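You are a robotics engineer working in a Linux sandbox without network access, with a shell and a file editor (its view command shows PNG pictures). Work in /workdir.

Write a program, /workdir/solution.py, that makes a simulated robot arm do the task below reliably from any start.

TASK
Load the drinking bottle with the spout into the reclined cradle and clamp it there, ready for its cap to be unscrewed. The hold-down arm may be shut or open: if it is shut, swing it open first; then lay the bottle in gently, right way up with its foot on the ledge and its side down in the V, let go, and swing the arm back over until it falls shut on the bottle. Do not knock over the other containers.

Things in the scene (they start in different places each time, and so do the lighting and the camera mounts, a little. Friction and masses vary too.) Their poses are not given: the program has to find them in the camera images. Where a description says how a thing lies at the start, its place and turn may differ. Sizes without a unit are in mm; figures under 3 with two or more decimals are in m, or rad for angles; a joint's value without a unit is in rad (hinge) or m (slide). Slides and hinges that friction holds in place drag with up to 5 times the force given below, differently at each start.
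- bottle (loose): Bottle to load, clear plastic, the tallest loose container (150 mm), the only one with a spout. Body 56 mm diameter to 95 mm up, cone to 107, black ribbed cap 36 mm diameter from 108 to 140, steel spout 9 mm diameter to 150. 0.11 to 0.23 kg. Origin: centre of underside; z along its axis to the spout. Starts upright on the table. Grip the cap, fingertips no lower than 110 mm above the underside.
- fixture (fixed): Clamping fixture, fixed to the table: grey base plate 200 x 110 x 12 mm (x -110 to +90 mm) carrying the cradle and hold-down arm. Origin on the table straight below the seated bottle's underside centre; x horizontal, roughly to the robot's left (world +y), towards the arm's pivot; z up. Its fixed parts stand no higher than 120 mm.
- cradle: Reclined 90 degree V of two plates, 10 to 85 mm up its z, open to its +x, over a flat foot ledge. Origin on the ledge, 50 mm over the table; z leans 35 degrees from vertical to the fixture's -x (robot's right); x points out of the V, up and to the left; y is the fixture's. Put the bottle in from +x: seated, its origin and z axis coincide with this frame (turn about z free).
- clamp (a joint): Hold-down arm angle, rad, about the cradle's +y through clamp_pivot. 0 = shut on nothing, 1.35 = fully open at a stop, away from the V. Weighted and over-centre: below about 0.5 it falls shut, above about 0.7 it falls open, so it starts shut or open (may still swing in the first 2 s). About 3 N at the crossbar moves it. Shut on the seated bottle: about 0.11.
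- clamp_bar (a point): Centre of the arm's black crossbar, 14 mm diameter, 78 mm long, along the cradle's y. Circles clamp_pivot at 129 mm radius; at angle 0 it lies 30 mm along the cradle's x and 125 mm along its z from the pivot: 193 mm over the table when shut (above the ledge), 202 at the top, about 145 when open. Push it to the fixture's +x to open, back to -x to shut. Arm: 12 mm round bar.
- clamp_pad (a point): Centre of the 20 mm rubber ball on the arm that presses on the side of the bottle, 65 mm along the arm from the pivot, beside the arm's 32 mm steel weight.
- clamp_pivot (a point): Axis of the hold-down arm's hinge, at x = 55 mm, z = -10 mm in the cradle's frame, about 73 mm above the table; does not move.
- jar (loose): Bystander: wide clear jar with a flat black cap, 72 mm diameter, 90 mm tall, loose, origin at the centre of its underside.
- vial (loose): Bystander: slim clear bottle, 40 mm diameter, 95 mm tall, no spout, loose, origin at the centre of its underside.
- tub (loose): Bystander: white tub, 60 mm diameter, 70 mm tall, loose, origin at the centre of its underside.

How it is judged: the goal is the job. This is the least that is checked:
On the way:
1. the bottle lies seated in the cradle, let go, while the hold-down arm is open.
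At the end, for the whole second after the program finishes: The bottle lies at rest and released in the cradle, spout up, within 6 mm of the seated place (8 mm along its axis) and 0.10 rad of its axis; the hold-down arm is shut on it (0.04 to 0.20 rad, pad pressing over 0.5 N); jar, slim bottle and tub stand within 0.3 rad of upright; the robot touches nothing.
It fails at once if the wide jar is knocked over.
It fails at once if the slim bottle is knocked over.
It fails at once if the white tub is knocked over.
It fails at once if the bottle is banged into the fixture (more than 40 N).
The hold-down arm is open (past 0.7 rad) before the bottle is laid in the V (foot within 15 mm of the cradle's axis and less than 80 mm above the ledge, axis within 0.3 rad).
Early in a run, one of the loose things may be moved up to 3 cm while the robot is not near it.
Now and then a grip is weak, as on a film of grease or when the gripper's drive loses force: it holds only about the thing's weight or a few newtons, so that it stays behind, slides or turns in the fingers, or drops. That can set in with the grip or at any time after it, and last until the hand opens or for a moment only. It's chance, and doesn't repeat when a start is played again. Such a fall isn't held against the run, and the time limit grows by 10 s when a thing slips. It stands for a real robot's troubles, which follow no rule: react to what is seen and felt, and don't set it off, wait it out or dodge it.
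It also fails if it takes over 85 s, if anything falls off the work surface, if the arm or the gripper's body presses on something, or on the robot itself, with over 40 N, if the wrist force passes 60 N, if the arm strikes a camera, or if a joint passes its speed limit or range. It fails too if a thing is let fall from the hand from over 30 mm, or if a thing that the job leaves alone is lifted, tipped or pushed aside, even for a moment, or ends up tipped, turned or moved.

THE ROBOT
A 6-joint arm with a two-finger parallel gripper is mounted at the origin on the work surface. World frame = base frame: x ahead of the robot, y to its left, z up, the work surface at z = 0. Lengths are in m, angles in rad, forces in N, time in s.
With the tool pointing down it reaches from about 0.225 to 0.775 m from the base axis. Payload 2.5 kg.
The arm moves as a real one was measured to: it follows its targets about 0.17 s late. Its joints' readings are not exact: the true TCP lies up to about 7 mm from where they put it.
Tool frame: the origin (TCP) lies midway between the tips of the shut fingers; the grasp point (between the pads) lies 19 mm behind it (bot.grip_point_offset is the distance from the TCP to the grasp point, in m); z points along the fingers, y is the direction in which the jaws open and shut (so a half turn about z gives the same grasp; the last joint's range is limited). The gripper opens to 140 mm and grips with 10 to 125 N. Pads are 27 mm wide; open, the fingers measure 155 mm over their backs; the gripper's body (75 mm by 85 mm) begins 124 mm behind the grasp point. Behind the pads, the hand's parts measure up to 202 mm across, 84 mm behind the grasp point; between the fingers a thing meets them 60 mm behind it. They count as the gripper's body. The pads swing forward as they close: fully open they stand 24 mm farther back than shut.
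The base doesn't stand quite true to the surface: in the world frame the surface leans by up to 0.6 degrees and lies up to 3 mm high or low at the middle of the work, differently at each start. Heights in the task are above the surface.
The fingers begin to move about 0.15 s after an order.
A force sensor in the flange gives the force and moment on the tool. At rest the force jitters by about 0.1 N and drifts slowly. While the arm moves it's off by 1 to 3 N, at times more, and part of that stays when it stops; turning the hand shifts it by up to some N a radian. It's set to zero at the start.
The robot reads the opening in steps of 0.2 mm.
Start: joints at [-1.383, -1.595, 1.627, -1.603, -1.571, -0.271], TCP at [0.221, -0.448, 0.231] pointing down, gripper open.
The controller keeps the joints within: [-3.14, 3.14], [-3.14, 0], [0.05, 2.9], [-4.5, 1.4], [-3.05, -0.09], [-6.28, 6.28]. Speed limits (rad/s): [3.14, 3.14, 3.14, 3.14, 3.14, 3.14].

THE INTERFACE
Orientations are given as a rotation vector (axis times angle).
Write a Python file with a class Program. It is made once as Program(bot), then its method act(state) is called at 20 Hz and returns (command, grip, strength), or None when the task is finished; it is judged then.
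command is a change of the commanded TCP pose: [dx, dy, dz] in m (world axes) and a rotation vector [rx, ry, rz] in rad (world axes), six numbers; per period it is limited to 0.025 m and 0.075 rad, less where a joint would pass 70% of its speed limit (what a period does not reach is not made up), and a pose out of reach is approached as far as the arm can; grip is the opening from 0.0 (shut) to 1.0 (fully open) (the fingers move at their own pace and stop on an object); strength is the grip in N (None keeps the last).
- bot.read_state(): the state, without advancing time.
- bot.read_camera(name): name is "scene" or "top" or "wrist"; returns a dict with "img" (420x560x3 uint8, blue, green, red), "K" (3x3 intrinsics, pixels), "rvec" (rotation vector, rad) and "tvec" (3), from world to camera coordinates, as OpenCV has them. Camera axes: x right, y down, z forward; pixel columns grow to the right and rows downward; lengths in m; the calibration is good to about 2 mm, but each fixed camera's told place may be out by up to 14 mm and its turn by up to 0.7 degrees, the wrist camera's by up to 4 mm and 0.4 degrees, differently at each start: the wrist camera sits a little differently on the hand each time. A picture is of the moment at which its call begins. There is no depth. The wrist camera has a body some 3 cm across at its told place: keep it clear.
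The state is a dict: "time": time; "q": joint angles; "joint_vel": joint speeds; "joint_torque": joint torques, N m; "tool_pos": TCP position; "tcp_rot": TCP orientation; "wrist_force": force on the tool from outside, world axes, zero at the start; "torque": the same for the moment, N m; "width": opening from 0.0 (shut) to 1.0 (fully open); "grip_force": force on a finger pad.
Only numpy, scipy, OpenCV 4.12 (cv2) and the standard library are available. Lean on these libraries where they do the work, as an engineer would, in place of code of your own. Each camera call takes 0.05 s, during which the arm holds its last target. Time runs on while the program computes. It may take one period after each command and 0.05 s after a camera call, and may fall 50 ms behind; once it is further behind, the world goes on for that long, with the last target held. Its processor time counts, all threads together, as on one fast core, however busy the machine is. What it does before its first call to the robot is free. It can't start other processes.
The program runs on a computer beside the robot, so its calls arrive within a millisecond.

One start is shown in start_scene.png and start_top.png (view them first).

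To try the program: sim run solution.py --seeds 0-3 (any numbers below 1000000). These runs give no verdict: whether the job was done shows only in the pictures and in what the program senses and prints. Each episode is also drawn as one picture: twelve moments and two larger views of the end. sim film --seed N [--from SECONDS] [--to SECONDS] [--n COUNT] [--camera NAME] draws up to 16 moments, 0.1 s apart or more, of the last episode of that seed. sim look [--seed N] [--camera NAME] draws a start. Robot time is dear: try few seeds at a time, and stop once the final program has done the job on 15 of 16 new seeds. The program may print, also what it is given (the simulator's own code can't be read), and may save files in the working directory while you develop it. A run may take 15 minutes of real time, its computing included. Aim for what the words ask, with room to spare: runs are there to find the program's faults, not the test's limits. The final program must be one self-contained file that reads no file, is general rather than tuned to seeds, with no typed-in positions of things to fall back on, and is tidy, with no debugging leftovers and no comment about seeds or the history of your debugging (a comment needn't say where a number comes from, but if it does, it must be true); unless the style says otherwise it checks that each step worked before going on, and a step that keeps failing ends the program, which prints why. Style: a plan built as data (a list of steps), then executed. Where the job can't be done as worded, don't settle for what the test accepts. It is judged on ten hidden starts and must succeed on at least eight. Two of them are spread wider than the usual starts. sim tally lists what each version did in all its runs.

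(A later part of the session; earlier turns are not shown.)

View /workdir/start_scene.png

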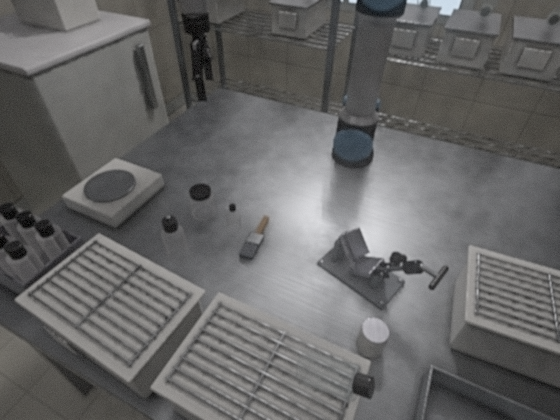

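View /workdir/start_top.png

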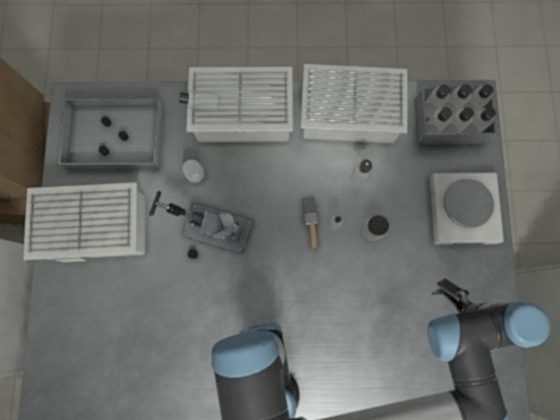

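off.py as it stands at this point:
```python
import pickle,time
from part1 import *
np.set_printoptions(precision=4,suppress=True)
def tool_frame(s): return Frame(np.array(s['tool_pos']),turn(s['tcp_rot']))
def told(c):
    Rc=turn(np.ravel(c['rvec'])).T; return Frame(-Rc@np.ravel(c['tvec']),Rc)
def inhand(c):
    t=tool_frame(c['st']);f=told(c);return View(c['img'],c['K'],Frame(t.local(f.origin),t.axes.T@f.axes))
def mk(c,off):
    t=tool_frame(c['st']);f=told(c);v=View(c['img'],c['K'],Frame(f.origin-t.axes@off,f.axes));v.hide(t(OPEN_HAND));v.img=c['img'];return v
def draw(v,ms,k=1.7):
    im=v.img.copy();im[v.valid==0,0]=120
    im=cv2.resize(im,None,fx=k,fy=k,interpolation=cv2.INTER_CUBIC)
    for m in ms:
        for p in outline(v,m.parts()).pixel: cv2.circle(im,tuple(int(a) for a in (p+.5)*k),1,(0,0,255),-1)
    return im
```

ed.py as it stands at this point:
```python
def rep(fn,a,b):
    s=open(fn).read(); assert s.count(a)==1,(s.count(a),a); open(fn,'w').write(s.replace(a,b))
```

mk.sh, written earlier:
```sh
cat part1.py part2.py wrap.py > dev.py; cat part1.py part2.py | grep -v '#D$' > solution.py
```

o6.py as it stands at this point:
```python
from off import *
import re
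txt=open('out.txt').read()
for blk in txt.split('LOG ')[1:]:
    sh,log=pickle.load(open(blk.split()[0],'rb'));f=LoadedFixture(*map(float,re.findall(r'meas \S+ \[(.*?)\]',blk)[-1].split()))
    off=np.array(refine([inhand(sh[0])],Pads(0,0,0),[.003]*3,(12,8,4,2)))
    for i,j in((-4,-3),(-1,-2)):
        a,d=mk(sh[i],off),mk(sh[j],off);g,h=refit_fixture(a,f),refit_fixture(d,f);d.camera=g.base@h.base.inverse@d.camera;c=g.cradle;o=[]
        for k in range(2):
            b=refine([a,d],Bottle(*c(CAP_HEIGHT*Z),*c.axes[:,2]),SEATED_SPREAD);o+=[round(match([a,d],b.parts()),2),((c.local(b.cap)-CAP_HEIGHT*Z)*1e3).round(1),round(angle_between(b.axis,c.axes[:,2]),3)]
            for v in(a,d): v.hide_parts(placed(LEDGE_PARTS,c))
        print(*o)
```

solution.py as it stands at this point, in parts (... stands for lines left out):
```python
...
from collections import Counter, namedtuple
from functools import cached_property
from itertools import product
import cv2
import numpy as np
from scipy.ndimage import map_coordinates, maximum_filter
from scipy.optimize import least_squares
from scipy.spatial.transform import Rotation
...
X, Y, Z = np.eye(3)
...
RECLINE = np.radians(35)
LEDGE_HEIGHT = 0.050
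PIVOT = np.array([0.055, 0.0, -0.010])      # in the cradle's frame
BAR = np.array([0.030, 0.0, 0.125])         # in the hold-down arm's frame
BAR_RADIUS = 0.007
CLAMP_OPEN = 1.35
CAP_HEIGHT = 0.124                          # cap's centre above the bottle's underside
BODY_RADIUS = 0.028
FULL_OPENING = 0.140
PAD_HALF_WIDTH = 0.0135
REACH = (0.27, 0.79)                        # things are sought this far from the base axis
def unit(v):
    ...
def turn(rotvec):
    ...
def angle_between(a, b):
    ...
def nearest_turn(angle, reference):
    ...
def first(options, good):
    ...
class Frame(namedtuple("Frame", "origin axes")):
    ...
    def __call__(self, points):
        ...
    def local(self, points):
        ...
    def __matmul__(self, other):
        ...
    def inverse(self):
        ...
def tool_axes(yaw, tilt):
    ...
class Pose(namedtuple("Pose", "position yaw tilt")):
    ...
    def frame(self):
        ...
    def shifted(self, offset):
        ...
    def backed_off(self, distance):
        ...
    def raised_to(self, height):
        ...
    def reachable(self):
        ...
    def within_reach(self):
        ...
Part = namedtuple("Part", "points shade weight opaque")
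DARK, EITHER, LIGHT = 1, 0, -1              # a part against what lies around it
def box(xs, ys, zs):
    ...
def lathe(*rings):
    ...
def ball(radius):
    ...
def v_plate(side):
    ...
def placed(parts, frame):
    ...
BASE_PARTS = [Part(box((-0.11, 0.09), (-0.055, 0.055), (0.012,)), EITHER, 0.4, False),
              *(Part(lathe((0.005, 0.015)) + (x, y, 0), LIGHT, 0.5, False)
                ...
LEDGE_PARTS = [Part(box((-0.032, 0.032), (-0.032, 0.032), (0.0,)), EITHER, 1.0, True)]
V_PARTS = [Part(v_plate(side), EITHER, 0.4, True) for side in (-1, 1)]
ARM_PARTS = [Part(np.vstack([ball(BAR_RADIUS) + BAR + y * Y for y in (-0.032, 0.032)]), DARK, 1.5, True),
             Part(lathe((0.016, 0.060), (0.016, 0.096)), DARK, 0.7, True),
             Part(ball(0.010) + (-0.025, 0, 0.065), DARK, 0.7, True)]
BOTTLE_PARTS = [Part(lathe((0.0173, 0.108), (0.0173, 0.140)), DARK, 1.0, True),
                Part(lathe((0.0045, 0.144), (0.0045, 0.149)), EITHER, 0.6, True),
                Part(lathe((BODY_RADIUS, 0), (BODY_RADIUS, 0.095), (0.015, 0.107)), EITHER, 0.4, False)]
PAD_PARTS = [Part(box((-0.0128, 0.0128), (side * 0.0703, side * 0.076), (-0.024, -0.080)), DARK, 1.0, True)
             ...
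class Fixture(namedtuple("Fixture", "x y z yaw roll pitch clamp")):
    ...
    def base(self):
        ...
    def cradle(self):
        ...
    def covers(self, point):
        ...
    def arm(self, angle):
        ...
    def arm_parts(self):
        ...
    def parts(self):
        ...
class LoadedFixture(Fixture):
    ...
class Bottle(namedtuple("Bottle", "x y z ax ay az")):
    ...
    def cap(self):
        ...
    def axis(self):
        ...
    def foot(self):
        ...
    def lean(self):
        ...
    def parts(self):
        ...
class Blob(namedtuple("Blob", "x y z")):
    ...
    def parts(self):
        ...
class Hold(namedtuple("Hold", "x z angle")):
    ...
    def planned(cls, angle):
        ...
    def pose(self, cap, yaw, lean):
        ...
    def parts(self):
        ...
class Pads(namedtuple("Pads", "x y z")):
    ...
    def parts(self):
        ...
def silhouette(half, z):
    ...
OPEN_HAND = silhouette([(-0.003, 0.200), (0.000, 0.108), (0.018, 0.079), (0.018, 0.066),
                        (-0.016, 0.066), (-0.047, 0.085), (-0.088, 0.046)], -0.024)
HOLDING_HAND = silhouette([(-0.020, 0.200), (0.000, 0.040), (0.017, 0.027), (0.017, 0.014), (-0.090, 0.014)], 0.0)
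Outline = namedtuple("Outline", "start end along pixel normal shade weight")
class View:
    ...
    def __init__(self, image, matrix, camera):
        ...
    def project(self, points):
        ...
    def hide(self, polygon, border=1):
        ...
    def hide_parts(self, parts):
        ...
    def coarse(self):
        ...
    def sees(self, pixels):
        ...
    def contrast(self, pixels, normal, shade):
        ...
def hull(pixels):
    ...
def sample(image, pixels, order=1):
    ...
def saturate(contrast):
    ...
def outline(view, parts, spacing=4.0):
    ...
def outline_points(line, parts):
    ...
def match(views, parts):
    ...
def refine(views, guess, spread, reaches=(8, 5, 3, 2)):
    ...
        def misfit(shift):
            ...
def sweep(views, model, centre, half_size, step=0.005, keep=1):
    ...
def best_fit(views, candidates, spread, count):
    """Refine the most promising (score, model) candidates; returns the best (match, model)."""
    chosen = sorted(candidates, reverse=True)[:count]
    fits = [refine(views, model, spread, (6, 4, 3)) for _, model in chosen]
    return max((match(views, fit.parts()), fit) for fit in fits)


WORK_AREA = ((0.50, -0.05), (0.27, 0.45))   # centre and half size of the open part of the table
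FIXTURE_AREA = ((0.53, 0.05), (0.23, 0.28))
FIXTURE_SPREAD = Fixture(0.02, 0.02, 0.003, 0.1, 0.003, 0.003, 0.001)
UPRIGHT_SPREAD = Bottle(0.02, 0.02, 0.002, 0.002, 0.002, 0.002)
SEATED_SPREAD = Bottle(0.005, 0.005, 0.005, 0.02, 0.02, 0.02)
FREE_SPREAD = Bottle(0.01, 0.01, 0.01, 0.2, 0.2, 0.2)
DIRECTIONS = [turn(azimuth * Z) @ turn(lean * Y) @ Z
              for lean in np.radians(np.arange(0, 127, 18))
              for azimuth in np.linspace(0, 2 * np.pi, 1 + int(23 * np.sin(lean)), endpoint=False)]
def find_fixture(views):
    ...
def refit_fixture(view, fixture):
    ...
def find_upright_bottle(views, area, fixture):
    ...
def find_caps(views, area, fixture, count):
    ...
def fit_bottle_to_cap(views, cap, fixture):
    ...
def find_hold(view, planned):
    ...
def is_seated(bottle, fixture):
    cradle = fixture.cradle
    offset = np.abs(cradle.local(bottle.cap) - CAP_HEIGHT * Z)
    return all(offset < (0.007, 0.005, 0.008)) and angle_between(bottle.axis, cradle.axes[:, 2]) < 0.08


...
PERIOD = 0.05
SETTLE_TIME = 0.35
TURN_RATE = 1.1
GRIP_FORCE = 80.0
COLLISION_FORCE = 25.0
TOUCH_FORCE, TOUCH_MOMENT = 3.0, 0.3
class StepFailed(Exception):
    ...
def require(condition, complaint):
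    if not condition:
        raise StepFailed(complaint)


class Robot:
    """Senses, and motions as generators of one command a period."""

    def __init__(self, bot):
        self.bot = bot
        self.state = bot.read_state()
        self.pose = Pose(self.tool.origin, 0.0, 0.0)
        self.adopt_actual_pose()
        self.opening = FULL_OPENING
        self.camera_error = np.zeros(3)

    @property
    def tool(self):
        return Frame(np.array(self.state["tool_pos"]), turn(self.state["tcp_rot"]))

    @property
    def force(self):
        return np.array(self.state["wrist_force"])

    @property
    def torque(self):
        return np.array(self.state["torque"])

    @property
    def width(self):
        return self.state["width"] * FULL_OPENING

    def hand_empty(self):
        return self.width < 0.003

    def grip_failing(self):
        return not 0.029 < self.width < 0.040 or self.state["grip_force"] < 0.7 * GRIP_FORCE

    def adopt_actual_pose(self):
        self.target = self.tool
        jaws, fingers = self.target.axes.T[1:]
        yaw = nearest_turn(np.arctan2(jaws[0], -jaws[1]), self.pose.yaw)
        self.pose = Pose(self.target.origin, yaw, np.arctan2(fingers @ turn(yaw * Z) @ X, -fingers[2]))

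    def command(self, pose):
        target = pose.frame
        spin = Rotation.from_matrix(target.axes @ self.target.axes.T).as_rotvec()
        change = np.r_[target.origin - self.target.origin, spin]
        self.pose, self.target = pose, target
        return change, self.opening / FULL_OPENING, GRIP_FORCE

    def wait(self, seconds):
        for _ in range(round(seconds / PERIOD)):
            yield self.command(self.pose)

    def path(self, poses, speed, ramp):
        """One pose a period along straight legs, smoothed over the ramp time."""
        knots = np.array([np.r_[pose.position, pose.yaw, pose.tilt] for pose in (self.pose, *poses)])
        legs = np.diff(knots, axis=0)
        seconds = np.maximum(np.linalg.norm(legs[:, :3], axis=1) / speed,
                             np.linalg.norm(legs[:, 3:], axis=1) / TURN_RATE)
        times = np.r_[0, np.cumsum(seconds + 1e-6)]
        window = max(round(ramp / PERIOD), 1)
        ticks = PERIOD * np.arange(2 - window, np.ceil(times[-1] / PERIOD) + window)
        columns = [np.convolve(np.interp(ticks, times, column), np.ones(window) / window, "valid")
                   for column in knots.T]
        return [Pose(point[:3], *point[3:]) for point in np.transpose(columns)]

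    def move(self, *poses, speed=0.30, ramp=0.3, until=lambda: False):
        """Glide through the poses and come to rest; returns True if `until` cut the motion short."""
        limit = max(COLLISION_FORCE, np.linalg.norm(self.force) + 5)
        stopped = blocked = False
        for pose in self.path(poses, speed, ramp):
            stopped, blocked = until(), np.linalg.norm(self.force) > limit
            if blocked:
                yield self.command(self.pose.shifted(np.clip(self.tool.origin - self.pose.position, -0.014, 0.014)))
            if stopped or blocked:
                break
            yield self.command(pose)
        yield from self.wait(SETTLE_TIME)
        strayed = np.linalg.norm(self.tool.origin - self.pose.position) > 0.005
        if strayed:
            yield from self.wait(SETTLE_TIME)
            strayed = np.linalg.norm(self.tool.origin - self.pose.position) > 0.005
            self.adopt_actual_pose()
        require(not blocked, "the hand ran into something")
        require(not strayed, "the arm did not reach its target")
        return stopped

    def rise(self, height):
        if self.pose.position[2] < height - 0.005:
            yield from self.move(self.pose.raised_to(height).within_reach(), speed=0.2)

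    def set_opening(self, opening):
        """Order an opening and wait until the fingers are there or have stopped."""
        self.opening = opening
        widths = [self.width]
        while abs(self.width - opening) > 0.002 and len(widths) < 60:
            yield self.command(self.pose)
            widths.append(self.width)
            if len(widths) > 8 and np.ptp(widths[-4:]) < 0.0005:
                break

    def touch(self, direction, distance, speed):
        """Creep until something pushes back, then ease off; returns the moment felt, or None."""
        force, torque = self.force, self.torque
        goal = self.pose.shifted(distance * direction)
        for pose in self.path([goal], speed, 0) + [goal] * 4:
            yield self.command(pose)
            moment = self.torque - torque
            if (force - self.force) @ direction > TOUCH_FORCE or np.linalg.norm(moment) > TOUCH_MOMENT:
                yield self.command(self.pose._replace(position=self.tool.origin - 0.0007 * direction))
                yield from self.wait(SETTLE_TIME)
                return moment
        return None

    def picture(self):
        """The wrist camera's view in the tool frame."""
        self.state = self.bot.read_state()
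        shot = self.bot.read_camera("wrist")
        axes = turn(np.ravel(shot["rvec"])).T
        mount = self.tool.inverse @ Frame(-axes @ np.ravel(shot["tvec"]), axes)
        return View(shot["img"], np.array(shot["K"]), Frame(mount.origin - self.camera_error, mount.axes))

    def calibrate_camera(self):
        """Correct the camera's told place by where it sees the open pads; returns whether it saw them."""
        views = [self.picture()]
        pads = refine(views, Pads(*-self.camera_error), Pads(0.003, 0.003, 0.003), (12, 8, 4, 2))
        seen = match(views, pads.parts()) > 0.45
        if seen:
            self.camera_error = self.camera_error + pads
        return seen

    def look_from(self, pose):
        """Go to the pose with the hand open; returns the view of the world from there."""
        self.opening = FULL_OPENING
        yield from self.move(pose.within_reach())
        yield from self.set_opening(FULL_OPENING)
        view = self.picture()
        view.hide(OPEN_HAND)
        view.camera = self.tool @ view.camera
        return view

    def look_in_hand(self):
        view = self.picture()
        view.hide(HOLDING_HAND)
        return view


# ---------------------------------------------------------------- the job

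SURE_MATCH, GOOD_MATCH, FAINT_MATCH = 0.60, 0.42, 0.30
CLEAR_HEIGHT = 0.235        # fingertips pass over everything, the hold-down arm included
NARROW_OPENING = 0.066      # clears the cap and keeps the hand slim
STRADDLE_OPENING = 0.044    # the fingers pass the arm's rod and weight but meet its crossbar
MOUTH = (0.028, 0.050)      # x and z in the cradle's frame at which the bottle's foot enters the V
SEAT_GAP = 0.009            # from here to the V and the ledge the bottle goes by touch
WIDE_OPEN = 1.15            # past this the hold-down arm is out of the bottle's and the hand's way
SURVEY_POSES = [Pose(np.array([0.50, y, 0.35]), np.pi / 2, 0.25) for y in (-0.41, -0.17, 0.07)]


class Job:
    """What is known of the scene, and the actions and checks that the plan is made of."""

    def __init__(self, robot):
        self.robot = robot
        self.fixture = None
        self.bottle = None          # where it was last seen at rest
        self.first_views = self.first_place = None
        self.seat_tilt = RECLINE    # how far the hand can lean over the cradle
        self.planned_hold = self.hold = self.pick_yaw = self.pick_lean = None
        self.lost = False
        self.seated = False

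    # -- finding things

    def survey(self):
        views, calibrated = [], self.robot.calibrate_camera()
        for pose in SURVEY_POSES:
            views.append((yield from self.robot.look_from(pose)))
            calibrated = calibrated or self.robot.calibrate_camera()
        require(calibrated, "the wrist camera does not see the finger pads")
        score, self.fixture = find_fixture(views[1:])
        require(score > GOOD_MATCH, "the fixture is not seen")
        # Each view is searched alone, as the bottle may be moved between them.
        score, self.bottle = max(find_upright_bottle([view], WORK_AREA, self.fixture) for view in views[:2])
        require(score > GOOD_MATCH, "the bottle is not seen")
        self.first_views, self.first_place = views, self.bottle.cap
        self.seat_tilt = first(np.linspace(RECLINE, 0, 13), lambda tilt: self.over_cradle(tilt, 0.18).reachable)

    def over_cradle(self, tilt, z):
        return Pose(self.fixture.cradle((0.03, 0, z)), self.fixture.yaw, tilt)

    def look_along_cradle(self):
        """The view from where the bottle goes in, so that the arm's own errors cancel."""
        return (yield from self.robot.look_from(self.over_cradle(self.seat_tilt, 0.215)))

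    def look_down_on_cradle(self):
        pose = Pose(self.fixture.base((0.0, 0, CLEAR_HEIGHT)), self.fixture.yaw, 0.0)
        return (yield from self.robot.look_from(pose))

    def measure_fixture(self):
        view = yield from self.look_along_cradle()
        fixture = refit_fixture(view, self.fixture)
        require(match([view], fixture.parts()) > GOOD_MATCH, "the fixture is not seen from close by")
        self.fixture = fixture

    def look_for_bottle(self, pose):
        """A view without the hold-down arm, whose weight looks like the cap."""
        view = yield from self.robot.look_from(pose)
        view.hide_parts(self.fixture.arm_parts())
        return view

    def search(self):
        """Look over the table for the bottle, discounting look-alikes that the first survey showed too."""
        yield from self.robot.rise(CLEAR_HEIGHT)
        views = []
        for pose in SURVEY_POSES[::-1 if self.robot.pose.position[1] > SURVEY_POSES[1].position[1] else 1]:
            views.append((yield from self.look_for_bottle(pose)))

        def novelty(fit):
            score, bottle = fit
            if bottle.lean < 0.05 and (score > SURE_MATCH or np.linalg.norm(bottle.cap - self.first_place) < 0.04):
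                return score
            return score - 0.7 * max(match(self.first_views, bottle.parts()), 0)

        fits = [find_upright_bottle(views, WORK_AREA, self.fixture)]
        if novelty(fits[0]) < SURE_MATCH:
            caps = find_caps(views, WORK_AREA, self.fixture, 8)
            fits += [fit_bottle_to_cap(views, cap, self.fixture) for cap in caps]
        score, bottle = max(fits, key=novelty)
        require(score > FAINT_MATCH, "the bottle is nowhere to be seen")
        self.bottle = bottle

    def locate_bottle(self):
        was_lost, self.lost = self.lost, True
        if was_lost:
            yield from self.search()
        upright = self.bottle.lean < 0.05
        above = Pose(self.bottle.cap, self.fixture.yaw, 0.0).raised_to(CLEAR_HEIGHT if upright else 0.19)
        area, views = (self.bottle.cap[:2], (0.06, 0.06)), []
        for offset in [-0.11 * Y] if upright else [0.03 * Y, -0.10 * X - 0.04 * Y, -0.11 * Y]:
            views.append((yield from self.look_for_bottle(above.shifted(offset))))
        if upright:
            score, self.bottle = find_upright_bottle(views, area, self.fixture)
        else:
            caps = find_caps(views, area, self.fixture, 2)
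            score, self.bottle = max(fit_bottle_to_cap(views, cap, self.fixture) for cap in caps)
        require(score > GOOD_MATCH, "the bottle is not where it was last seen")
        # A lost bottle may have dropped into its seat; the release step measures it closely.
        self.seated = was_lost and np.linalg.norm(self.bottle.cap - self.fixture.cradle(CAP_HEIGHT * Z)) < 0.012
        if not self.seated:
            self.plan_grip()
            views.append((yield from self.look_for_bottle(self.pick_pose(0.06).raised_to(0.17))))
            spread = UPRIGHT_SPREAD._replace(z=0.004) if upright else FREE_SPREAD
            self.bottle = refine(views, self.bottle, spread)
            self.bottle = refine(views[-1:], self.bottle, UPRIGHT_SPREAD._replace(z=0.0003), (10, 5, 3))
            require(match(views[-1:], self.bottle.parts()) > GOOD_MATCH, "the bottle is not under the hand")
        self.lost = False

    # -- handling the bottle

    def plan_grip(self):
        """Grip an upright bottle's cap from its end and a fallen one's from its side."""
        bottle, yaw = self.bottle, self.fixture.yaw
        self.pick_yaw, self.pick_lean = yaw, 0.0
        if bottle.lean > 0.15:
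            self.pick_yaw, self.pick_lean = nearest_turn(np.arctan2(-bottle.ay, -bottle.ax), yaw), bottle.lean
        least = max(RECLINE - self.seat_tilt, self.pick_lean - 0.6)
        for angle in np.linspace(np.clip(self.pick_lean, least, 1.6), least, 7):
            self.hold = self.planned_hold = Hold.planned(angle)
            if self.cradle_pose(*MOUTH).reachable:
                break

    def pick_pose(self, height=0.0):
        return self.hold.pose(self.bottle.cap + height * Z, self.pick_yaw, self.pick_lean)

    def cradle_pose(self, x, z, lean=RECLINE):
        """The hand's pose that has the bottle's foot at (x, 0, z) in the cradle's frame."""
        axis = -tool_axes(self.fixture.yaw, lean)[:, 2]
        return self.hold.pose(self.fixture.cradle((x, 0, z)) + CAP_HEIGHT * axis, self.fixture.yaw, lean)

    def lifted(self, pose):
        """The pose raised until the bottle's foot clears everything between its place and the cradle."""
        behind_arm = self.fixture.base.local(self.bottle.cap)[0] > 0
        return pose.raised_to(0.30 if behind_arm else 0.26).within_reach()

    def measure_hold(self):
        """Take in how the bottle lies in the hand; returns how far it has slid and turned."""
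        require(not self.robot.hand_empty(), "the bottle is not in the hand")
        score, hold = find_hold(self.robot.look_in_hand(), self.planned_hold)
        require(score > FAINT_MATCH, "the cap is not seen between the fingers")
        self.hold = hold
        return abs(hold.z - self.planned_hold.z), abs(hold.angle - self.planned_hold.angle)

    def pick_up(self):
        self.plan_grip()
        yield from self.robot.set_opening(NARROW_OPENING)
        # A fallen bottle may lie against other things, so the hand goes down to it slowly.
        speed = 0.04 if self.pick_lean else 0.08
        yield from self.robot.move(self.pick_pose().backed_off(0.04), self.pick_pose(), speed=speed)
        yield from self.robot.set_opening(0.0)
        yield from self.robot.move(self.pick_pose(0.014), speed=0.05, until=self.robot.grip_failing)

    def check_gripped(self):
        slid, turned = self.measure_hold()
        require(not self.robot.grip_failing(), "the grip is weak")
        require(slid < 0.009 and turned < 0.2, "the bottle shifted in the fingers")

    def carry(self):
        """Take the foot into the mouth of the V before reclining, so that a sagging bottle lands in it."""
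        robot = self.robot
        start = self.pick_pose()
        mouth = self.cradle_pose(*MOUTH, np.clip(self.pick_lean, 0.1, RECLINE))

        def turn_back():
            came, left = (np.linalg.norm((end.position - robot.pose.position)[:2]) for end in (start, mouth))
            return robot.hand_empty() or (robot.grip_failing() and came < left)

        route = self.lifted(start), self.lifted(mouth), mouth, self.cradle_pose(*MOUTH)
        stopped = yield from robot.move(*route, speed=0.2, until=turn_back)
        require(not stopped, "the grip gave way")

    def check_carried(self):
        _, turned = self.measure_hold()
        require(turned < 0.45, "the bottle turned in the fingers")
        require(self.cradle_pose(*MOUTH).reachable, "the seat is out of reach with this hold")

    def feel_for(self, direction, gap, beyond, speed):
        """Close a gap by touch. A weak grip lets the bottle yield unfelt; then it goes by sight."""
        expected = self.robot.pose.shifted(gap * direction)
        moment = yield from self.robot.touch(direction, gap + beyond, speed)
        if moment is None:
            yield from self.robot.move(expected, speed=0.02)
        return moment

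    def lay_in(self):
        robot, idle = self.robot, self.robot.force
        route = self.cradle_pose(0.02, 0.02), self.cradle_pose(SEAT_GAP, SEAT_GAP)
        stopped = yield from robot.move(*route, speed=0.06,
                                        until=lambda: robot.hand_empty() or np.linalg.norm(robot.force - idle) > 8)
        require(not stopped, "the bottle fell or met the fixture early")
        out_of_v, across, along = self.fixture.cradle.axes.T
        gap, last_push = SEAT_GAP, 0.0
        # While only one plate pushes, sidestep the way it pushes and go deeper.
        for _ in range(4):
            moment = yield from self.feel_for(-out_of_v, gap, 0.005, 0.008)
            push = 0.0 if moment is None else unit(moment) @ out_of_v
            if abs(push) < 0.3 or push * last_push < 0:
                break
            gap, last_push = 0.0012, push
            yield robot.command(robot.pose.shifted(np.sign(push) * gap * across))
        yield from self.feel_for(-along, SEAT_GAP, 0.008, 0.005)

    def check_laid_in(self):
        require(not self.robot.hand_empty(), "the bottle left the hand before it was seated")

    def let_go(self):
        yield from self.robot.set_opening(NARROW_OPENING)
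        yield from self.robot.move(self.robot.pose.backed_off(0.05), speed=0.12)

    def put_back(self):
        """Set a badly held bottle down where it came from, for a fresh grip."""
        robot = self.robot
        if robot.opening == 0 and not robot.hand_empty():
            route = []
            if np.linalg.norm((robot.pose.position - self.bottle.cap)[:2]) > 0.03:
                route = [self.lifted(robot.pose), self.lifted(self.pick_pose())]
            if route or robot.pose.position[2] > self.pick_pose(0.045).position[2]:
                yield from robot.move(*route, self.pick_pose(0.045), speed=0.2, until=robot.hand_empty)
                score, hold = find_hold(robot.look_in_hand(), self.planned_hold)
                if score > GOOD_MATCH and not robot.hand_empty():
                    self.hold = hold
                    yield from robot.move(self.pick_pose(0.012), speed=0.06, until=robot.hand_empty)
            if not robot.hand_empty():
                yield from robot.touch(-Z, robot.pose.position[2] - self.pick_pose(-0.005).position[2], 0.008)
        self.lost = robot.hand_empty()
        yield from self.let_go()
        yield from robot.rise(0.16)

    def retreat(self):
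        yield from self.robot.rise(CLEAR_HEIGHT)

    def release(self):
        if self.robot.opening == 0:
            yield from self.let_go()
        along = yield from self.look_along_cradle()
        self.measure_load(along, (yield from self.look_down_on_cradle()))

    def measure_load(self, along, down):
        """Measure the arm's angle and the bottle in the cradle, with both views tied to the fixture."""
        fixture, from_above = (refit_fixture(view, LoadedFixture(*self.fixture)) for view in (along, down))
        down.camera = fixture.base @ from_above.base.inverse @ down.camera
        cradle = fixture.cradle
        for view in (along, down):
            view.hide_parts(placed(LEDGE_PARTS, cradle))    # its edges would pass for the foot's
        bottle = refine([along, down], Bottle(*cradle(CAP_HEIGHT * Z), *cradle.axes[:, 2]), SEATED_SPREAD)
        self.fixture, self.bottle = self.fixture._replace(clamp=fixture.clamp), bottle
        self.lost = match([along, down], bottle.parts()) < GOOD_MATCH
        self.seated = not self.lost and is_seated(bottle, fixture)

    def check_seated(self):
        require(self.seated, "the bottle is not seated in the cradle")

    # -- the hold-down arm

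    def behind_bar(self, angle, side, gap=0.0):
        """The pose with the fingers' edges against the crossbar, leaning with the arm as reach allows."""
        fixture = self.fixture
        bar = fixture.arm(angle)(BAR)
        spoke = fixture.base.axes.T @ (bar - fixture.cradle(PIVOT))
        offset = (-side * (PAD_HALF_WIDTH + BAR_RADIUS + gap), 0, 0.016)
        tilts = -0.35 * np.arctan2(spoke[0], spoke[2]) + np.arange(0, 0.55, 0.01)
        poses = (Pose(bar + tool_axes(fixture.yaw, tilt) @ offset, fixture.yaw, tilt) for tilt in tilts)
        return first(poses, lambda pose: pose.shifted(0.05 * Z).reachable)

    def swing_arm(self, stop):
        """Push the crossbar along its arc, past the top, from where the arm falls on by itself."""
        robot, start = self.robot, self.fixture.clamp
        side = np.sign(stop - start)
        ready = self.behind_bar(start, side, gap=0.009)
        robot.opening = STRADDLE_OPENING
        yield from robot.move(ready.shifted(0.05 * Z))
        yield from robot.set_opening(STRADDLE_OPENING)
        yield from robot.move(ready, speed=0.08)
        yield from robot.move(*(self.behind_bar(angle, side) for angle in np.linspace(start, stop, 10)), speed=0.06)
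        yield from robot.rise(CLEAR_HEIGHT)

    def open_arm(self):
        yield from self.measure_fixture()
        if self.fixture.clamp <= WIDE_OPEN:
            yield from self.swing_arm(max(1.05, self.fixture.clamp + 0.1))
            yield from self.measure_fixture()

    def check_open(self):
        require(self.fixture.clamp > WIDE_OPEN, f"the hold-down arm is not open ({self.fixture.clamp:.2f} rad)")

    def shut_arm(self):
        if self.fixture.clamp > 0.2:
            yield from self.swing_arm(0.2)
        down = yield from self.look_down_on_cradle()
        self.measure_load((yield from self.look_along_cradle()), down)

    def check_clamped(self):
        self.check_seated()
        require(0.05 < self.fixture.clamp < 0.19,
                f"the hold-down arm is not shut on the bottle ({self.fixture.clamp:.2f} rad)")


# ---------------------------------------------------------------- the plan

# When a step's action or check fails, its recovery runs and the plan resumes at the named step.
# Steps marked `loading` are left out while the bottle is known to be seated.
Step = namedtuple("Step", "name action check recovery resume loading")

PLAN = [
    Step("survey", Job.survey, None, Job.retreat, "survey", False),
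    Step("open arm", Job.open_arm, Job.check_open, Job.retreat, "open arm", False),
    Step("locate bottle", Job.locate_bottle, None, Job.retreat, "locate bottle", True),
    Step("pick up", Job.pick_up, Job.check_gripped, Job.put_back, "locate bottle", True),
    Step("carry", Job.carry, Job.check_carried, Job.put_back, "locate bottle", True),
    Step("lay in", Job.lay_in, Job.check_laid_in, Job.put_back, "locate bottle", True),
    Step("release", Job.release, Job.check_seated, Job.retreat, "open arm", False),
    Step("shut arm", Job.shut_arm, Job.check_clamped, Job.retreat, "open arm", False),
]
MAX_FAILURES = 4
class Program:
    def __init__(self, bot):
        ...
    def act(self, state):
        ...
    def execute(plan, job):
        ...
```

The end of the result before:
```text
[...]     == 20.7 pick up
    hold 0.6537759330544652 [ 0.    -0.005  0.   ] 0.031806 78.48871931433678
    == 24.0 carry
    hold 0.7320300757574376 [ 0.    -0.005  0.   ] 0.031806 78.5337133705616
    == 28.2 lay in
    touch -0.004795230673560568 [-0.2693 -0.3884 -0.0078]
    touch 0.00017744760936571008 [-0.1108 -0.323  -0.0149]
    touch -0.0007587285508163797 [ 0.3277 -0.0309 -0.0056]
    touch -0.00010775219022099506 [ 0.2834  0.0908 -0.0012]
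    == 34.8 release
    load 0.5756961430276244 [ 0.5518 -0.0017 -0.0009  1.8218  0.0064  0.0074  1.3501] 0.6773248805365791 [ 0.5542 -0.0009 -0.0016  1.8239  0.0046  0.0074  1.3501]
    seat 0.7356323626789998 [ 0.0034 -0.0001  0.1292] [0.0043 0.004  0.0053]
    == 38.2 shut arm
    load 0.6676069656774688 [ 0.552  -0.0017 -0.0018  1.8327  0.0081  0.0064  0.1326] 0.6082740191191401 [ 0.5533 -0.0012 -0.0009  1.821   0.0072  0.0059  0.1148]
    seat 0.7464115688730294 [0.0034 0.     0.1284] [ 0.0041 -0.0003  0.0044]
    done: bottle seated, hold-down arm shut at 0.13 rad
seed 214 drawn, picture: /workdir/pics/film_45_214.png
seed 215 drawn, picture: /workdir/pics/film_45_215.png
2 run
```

```bash
cd /workdir; cat > o7.py <<'E'
from off import *
import re,sys,part1
rng=np.random.default_rng(0)
def noisy(c): return dict(c,img=np.clip(c['img']+rng.normal(0,2.0,c['img'].shape),0,255).astype(np.uint8))
txt=open('out2.txt').read()+open('out.txt').read()
for blk in txt.split('LOG ')[1:]:
    sh,log=pickle.load(open(blk.split()[0],'rb'));f=LoadedFixture(*map(float,re.findall(r'meas \S+ \[(.*?)\]',blk)[-1].split()))
    off=np.array(refine([inhand(sh[0])],Pads(0,0,0),[.003]*3,(12,8,4,2)))
    for i,j in((-4,-3),(-1,-2)):
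      o=[]
      for k in range(12):
        a,d=mk(noisy(sh[i]),off),mk(noisy(sh[j]),off);f1=LoadedFixture(*(np.array(f)+rng.normal(0,1,7)*[.0003,.0003,.001,.004,.001,.001,0]))
        g,h=refit_fixture(a,f1),refit_fixture(d,f1);d.camera=g.base@h.base.inverse@d.camera;c=g.cradle
        for v in(a,d): v.hide_parts(placed(LEDGE_PARTS,c)+(g.arm_parts() if len(sys.argv)>1 else []))
        n=Bottle(*c(CAP_HEIGHT*Z),*c.axes[:,2]);b=refine([a,d],n,SEATED_SPREAD,*([(5,3,2)] if len(sys.argv)>1 else []));o.append([match([a,d],b.parts()),*((c.local(b.cap)-CAP_HEIGHT*Z)*1e3),angle_between(b.axis,c.axes[:,2]),g.clamp])
      print(np.min(o,0).round(2),np.max(o,0).round(3))
E
python3 o7.py > a.txt & python3 o7.py 1 > b.txt; wait; cat a.txt; echo; cat b.txt
```

```text
[0.64 2.63 0.85 2.55 0.02 1.35] [0.646 3.233 1.358 2.915 0.02  1.356]
[ 0.65  3.52 -0.03  3.6   0.02  0.13] [0.658 3.924 0.074 4.104 0.02  0.132]
[ 0.73  3.31 -0.33  4.95  0.03  1.35] [0.74  3.819 0.017 5.41  0.038 1.35 ]
[ 0.75  3.14 -0.08  4.16  0.01  0.13] [0.755 5.019 0.226 5.29  0.01  0.139]
[ 0.69  1.97 -0.36  3.59  0.01  1.35] [0.701 3.302 0.51  4.994 0.013 1.35 ]
[ 0.71  1.16 -0.53  2.32  0.    0.12] [ 0.719  1.537 -0.361  3.14   0.012  0.122]
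[0.75 2.91 1.63 3.51 0.01 1.35] [0.753 3.465 1.946 3.705 0.015 1.35 ]
[0.75 3.05 0.46 3.01 0.01 0.13] [0.761 3.932 0.769 3.791 0.017 0.139]
[0.75 3.51 1.04 4.74 0.01 1.35] [0.761 3.935 1.587 5.219 0.017 1.35 ]
[0.75 3.14 0.31 4.37 0.01 0.11] [0.767 3.931 0.512 4.74  0.019 0.117]
[0.75 1.68 1.8  3.3  0.02 1.35] [0.756 2.422 2.276 3.629 0.025 1.35 ]
[0.72 1.71 0.16 2.99 0.02 0.12] [0.731 2.373 0.318 3.342 0.025 0.127]
[0.74 2.29 0.04 3.13 0.02 1.35] [0.75  2.638 0.488 3.542 0.018 1.35 ]
[ 0.76  1.71 -0.14  2.53  0.01  0.12] [0.761 2.242 0.101 2.867 0.015 0.122]
[0.73 3.96 0.98 4.91 0.03 1.35] [0.745 5.022 1.41  6.519 0.034 1.35 ]
[0.74 3.04 0.41 4.4  0.01 0.11] [0.751 4.594 0.589 5.122 0.011 0.12 ]
[ 0.62  0.39 -0.26  4.11  0.01  1.35] [0.633 1.    0.315 4.524 0.012 1.35 ]
[0.61 0.84 0.05 4.31 0.01 0.11] [0.624 1.435 0.271 4.746 0.016 0.119]
[0.74 1.75 1.5  3.52 0.03 1.35] [0.745 2.226 1.966 4.159 0.04  1.35 ]
[0.74 1.83 0.87 3.67 0.03 0.12] [0.757 2.667 1.231 4.606 0.041 0.129]

[0.63 2.36 0.89 1.81 0.02 1.35] [0.642 2.808 1.366 2.429 0.018 1.356]
[0.65 3.1  0.03 2.71 0.01 0.13] [0.655 3.566 0.143 3.234 0.016 0.132]
[ 0.74  2.89 -0.55  4.49  0.01  1.35] [ 0.754  3.498 -0.271  5.001  0.015  1.35 ]
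[ 0.74  2.85 -0.13  3.45  0.01  0.13] [0.754 4.716 0.196 4.368 0.012 0.139]
[ 0.69  1.85 -0.3   3.59  0.01  1.35] [0.7   3.048 0.518 4.414 0.014 1.35 ]
[ 0.71  1.22 -0.46  2.09  0.    0.12] [ 0.721  1.556 -0.321  2.888  0.007  0.122]
[0.75 2.73 1.6  3.09 0.01 1.35] [0.757 3.379 1.908 3.417 0.015 1.35 ]
[0.76 3.03 0.46 3.01 0.01 0.13] [0.77  3.948 0.792 3.764 0.017 0.139]
[0.75 3.33 1.06 4.53 0.01 1.35] [0.761 3.711 1.662 4.829 0.017 1.35 ]
[0.76 2.79 0.33 3.56 0.01 0.11] [0.774 3.591 0.555 4.048 0.016 0.117]
[0.74 1.53 1.74 3.05 0.02 1.35] [0.754 2.202 2.284 3.267 0.024 1.35 ]
[0.73 1.66 0.17 2.92 0.02 0.12] [0.737 2.331 0.344 3.233 0.023 0.127]
[0.74 2.29 0.04 3.05 0.02 1.35] [0.748 2.591 0.486 3.383 0.017 1.35 ]
[ 0.76  1.65 -0.12  2.41  0.01  0.12] [0.768 2.187 0.128 2.691 0.015 0.122]
[0.74 3.57 0.7  4.69 0.01 1.35] [0.743 4.275 1.157 4.935 0.014 1.35 ]
[0.74 2.34 0.37 3.51 0.01 0.11] [0.761 4.088 0.551 3.895 0.015 0.12 ]
[ 0.62  0.36 -0.27  3.98  0.01  1.35] [0.632 0.99  0.294 4.638 0.012 1.35 ]
[0.62 0.63 0.01 3.76 0.01 0.11] [0.633 1.372 0.2   4.575 0.015 0.119]
[0.75 1.48 1.1  3.23 0.01 1.35] [0.764 1.993 1.578 3.976 0.02  1.35 ]
[0.75 1.54 0.63 3.07 0.01 0.12] [0.765 2.37  0.899 4.15  0.02  0.129]
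```

```bash
cd /workdir; python3 - <<'E'
from ed import rep
rep('part1.py','''cradle.local(bottle.cap) - CAP_HEIGHT * Z)
    return all(offset < (0.007, 0.005, 0.008))''','''cradle.local(bottle.cap) - SEATED_CAP)
    return all(offset < (0.006, 0.006, 0.007))''')
rep('part1.py',"FIXTURE_SPREAD = ","SEATED_CAP = (0.003, 0.0, 0.1275)           # a seated bottle's cap as the fit reads it, in the cradle's frame\nFIXTURE_SPREAD = ")
rep('part1.py',"((0.50, -0.05), (0.27, 0.45))","((0.50, -0.07), (0.27, 0.47))")
rep('part2.py',"            view.hide_parts(placed(LEDGE_PARTS, cradle))    # its edges would pass for the foot's\n","            view.hide_parts(placed(LEDGE_PARTS, cradle) + fixture.arm_parts())\n")
rep('part2.py',"        for view in (along, down):\n","        # The edges of the ledge and the arm would pass for the bottle's.\n        for view in (along, down):\n")
rep('part2.py','Job.check_clamped, Job.retreat, "open arm"','Job.check_clamped, Job.retreat, "shut arm"')
rep('part2.py',"np.array([0.50, y, 0.35]), np.pi / 2, 0.25) for y in (-0.41, -0.17, 0.07)]","np.array([x, y, 0.35]), np.pi / 2, 0.25) for x, y in ((0.45, -0.45), (0.50, -0.19), (0.50, 0.07))]")
rep('part2.py',"pads.parts()) > 0.45","pads.parts()) > GOOD_MATCH")
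rep('part2.py',"SURE_MATCH, GOOD_MATCH, FAINT_MATCH = 0.60, 0.42, 0.30\n","")
rep('part1.py',"WORK_AREA = ","SURE_MATCH, GOOD_MATCH, FAINT_MATCH = 0.60, 0.42, 0.30\nWORK_AREA = ")
E
sh mk.sh; python3 -m pyflakes solution.py; awk 'length>120' solution.py; sim run solution.py --seeds 300-307 | grep -v -e drawn -e printed:
```

```text
seed 300: ran (58.44 s, 2.24 s of it while the program computed)
  peaks (forces smoothed over 0.04 s; joint_speed as a share of its limit): {'wrist_N': 15.19, 'joint_speed': 0.45}
    step 'carry' failed: the grip gave way
    done: bottle seated, hold-down arm shut at 0.11 rad
seed 301: ran (47.0 s, 2.25 s of it while the program computed)
  peaks (forces smoothed over 0.04 s; joint_speed as a share of its limit): {'wrist_N': 11.59, 'joint_speed': 0.35}
    done: bottle seated, hold-down arm shut at 0.13 rad
seed 302: ran (39.51 s, 2.26 s of it while the program computed)
  peaks (forces smoothed over 0.04 s; joint_speed as a share of its limit): {'wrist_N': 12.83, 'joint_speed': 0.38}
    done: bottle seated, hold-down arm shut at 0.13 rad
seed 303: ran (39.31 s, 2.31 s of it while the program computed)
  peaks (forces smoothed over 0.04 s; joint_speed as a share of its limit): {'wrist_N': 10.88, 'joint_speed': 0.36}
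    done: bottle seated, hold-down arm shut at 0.10 rad
seed 304: ran (48.57 s, 2.42 s of it while the program computed)
  peaks (forces smoothed over 0.04 s; joint_speed as a share of its limit): {'wrist_N': 9.98, 'joint_speed': 0.35}
    done: bottle seated, hold-down arm shut at 0.11 rad
seed 305: ran (40.03 s, 2.33 s of it while the program computed)
  peaks (forces smoothed over 0.04 s; joint_speed as a share of its limit): {'wrist_N': 15.52, 'joint_speed': 0.38}
    done: bottle seated, hold-down arm shut at 0.13 rad
seed 306: ran (55.88 s, 2.27 s of it while the program computed)
  peaks (forces smoothed over 0.04 s; joint_speed as a share of its limit): {'wrist_N': 10.21, 'joint_speed': 0.35}
    step 'pick up' failed: the grip is weak
    done: bottle seated, hold-down arm shut at 0.10 rad
seed 307: ran (39.81 s, 2.26 s of it while the program computed)
  peaks (forces smoothed over 0.04 s; joint_speed as a share of its limit): {'wrist_N': 11.92, 'joint_speed': 0.37}
    done: bottle seated, hold-down arm shut at 0.11 rad
8 run
```

```bash
cd /workdir; sim run solution.py --seeds 308-315 | grep -v -e drawn -e printed:; python3 - <<'E'
import cv2,glob,numpy as np
I=[]
for s in range(300,316):
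    f=cv2.imread(sorted(glob.glob(f'pics/film_*_{s}.png'))[-1])
    sc=cv2.resize(f[500:660,920:1180],(455,280),interpolation=cv2.INTER_CUBIC)
    im=cv2.convertScaleAbs(np.hstack([f[745:1025,205:385],sc]),alpha=1.4);cv2.putText(im,str(s),(5,25),0,.8,(0,0,255),2);I.append(im)
I+=[I[0]*0]*2
cv2.imwrite('m.png',np.vstack([np.hstack(I[i:i+3]) for i in range(0,18,3)]))
E
sim tally
```

View /workdir/m.png

```text
seed 308: ran (39.58 s, 2.12 s of it while the program computed)
  peaks (forces smoothed over 0.04 s; joint_speed as a share of its limit): {'wrist_N': 12.65, 'joint_speed': 0.35}
    done: bottle seated, hold-down arm shut at 0.13 rad
seed 309: ran (46.33 s, 2.17 s of it while the program computed)
  peaks (forces smoothed over 0.04 s; joint_speed as a share of its limit): {'wrist_N': 16.53, 'joint_speed': 0.41}
    done: bottle seated, hold-down arm shut at 0.12 rad
seed 310: ran (48.03 s, 2.38 s of it while the program computed)
  peaks (forces smoothed over 0.04 s; joint_speed as a share of its limit): {'wrist_N': 11.83, 'joint_speed': 0.43}
    done: bottle seated, hold-down arm shut at 0.13 rad
seed 311: ran (39.28 s, 2.28 s of it while the program computed)
  peaks (forces smoothed over 0.04 s; joint_speed as a share of its limit): {'wrist_N': 16.01, 'joint_speed': 0.35}
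    done: bottle seated, hold-down arm shut at 0.13 rad
seed 312: ran (39.5 s, 2.45 s of it while the program computed)
  peaks (forces smoothed over 0.04 s; joint_speed as a share of its limit): {'wrist_N': 15.32, 'joint_speed': 0.35}
    done: bottle seated, hold-down arm shut at 0.12 rad
seed 313: ran (38.82 s, 2.57 s of it while the program computed)
  peaks (forces smoothed over 0.04 s; joint_speed as a share of its limit): {'wrist_N': 13.95, 'joint_speed': 0.38}
    done: bottle seated, hold-down arm shut at 0.12 rad
seed 314: ran (38.36 s, 2.36 s of it while the program computed)
  peaks (forces smoothed over 0.04 s; joint_speed as a share of its limit): {'wrist_N': 12.09, 'joint_speed': 0.35}
    done: bottle seated, hold-down arm shut at 0.10 rad
seed 315: ran (38.68 s, 2.33 s of it while the program computed)
  peaks (forces smoothed over 0.04 s; joint_speed as a share of its limit): {'wrist_N': 14.8, 'joint_speed': 0.35}
    done: bottle seated, hold-down arm shut at 0.13 rad
8 run
version 1, probe0.py: 1 runs, on seeds 1; peak wrist force 0 N, highest fall 0 mm, largest shift of a thing to be left alone 0 mm
version 2, probe1.py: 4 runs, on seeds 1-4; peak wrist force 2 N, highest fall 0 mm, largest shift of a thing to be left alone 0 mm
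version 3, dev.py: 2 runs, on seeds 1-2; peak wrist force 46 N, highest fall 0 mm, largest shift of a thing to be left alone 0 mm
version 4, dev.py: 3 runs, on seeds 20-22; peak wrist force 14 N, highest fall 1 mm, largest shift of a thing to be left alone 0 mm
version 5, devdrop.py: 4 runs, on seeds 12-15; peak wrist force 60 N, highest fall 116 mm, largest shift of a thing to be left alone 0 mm
version 6, devdrop.py: 3 runs, on seeds 15-17; peak wrist force 14 N, highest fall 41 mm, largest shift of a thing to be left alone 0 mm
version 7, dev.py: 8 runs, on seeds 100-107; peak wrist force 17 N, highest fall 0 mm, largest shift of a thing to be left alone 0 mm
version 8, devweak.py: 2 runs, on seeds 4-5; peak wrist force 15 N, highest fall 0 mm, largest shift of a thing to be left alone 0 mm
version 9, solution.py: 16 runs, on seeds 200-215; peak wrist force 21 N, highest fall 0 mm, largest shift of a thing to be left alone 0 mm
version 10, dev.py: 2 runs, on seeds 214-215; peak wrist force 17 N, highest fall 0 mm, largest shift of a thing to be left alone 0 mm
version 11, solution.py as it stands: 16 runs, on seeds 300-315; peak wrist force 16 N, highest fall 0 mm, largest shift of a thing to be left alone 0 mm
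```

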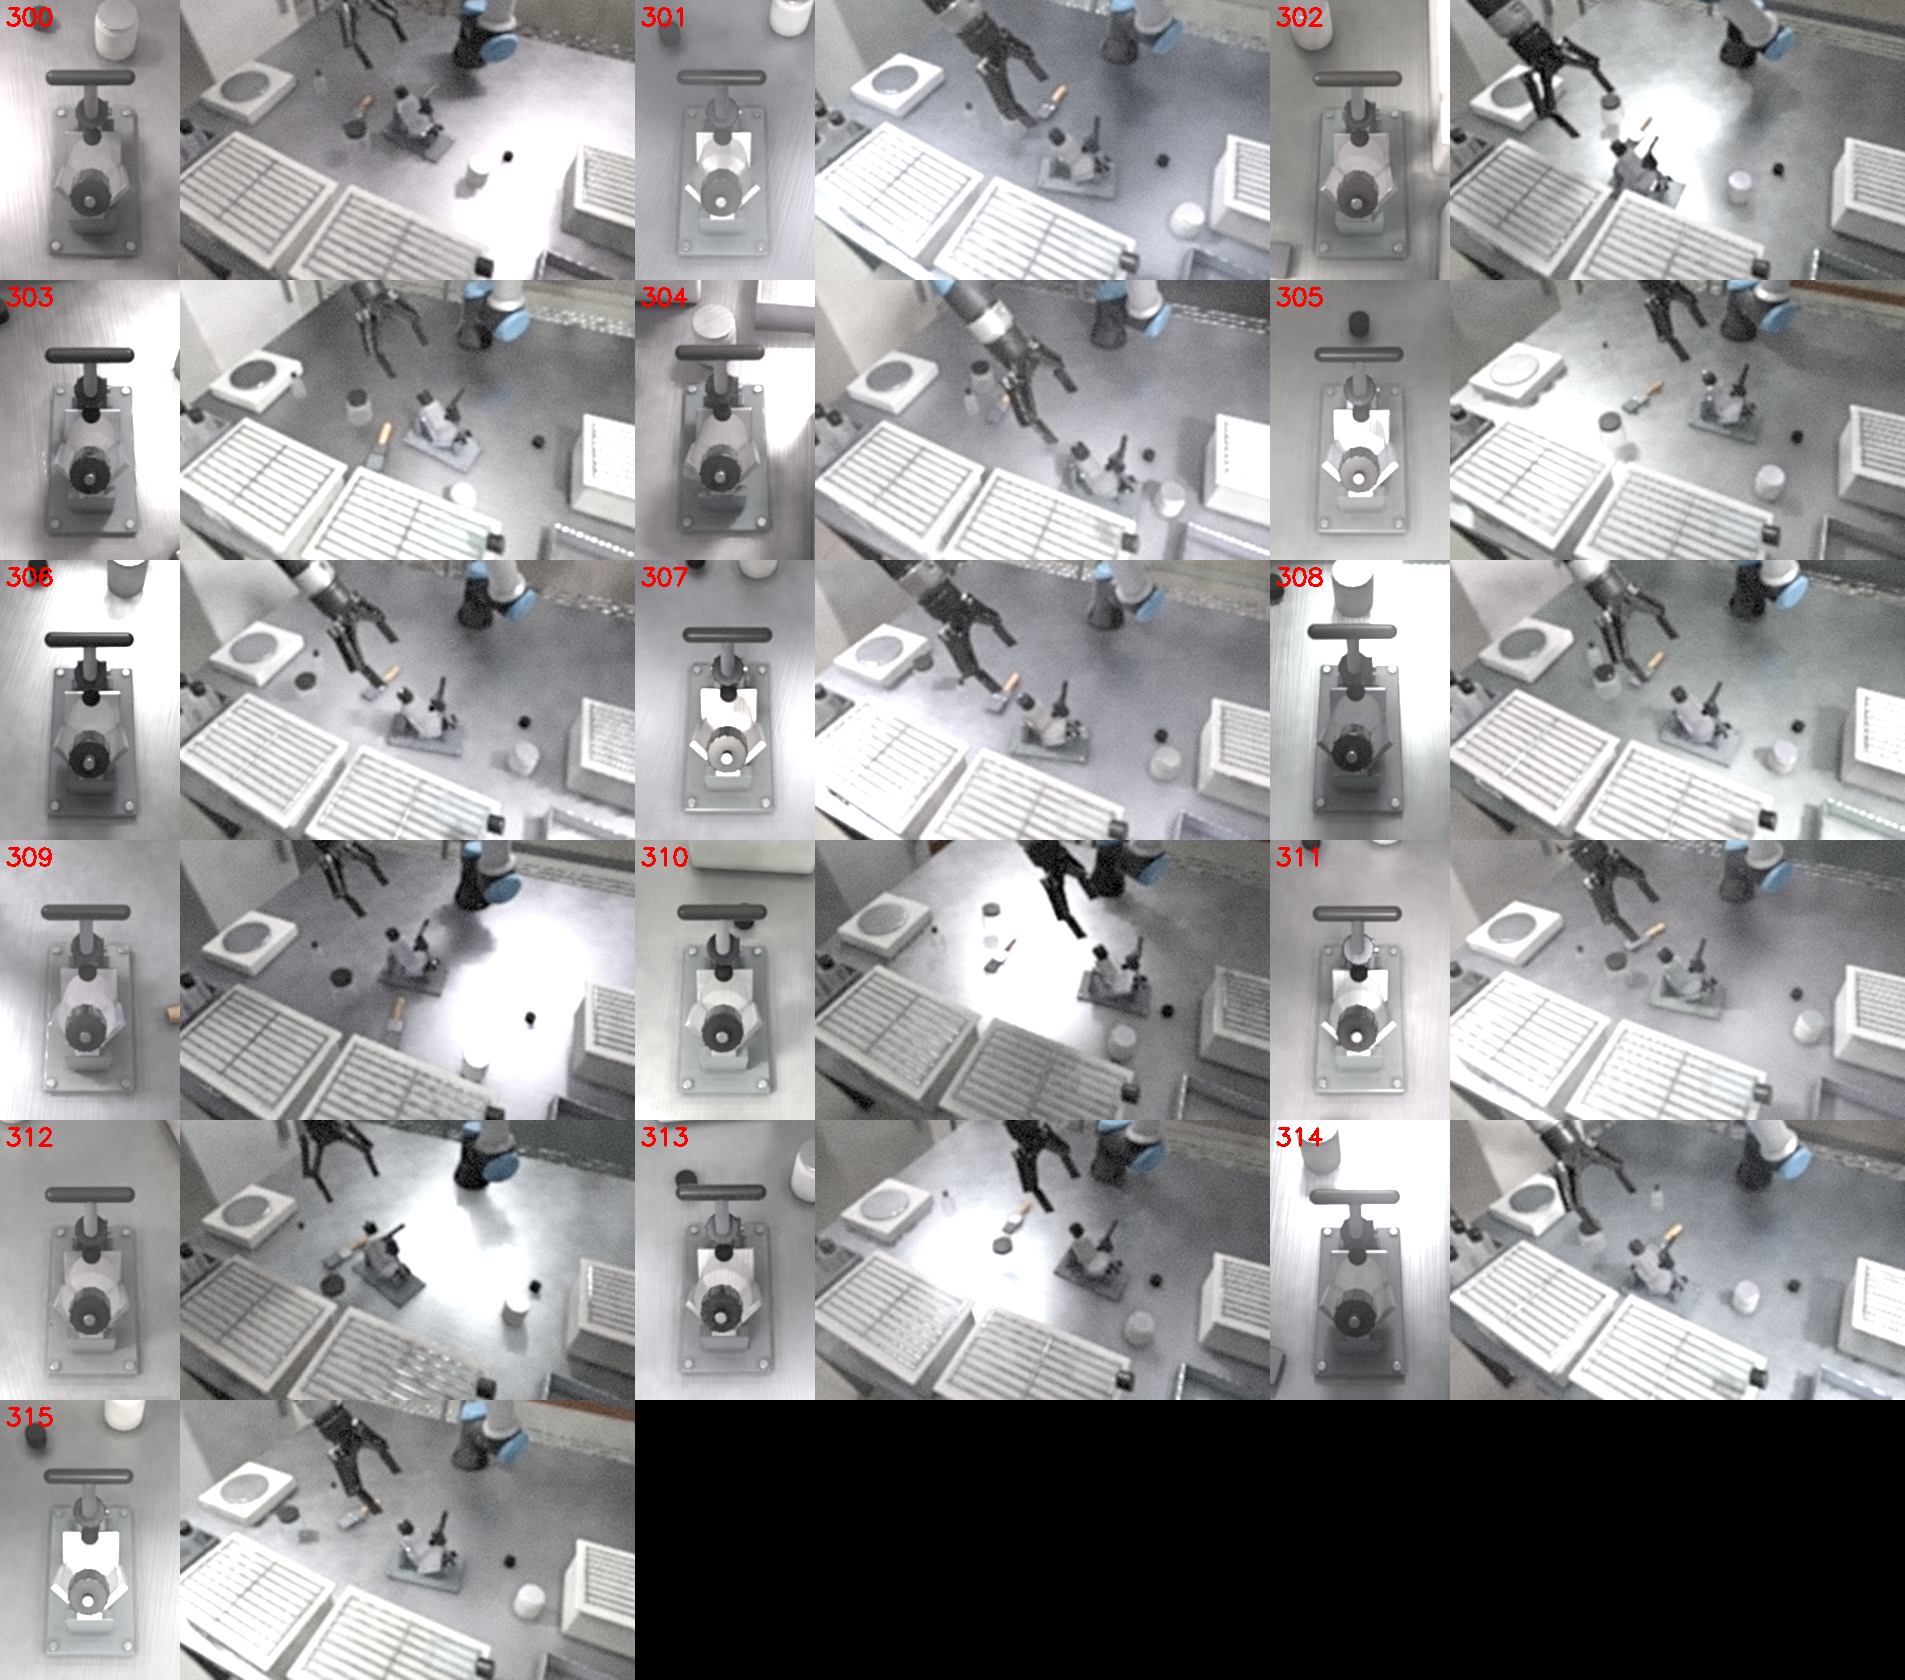

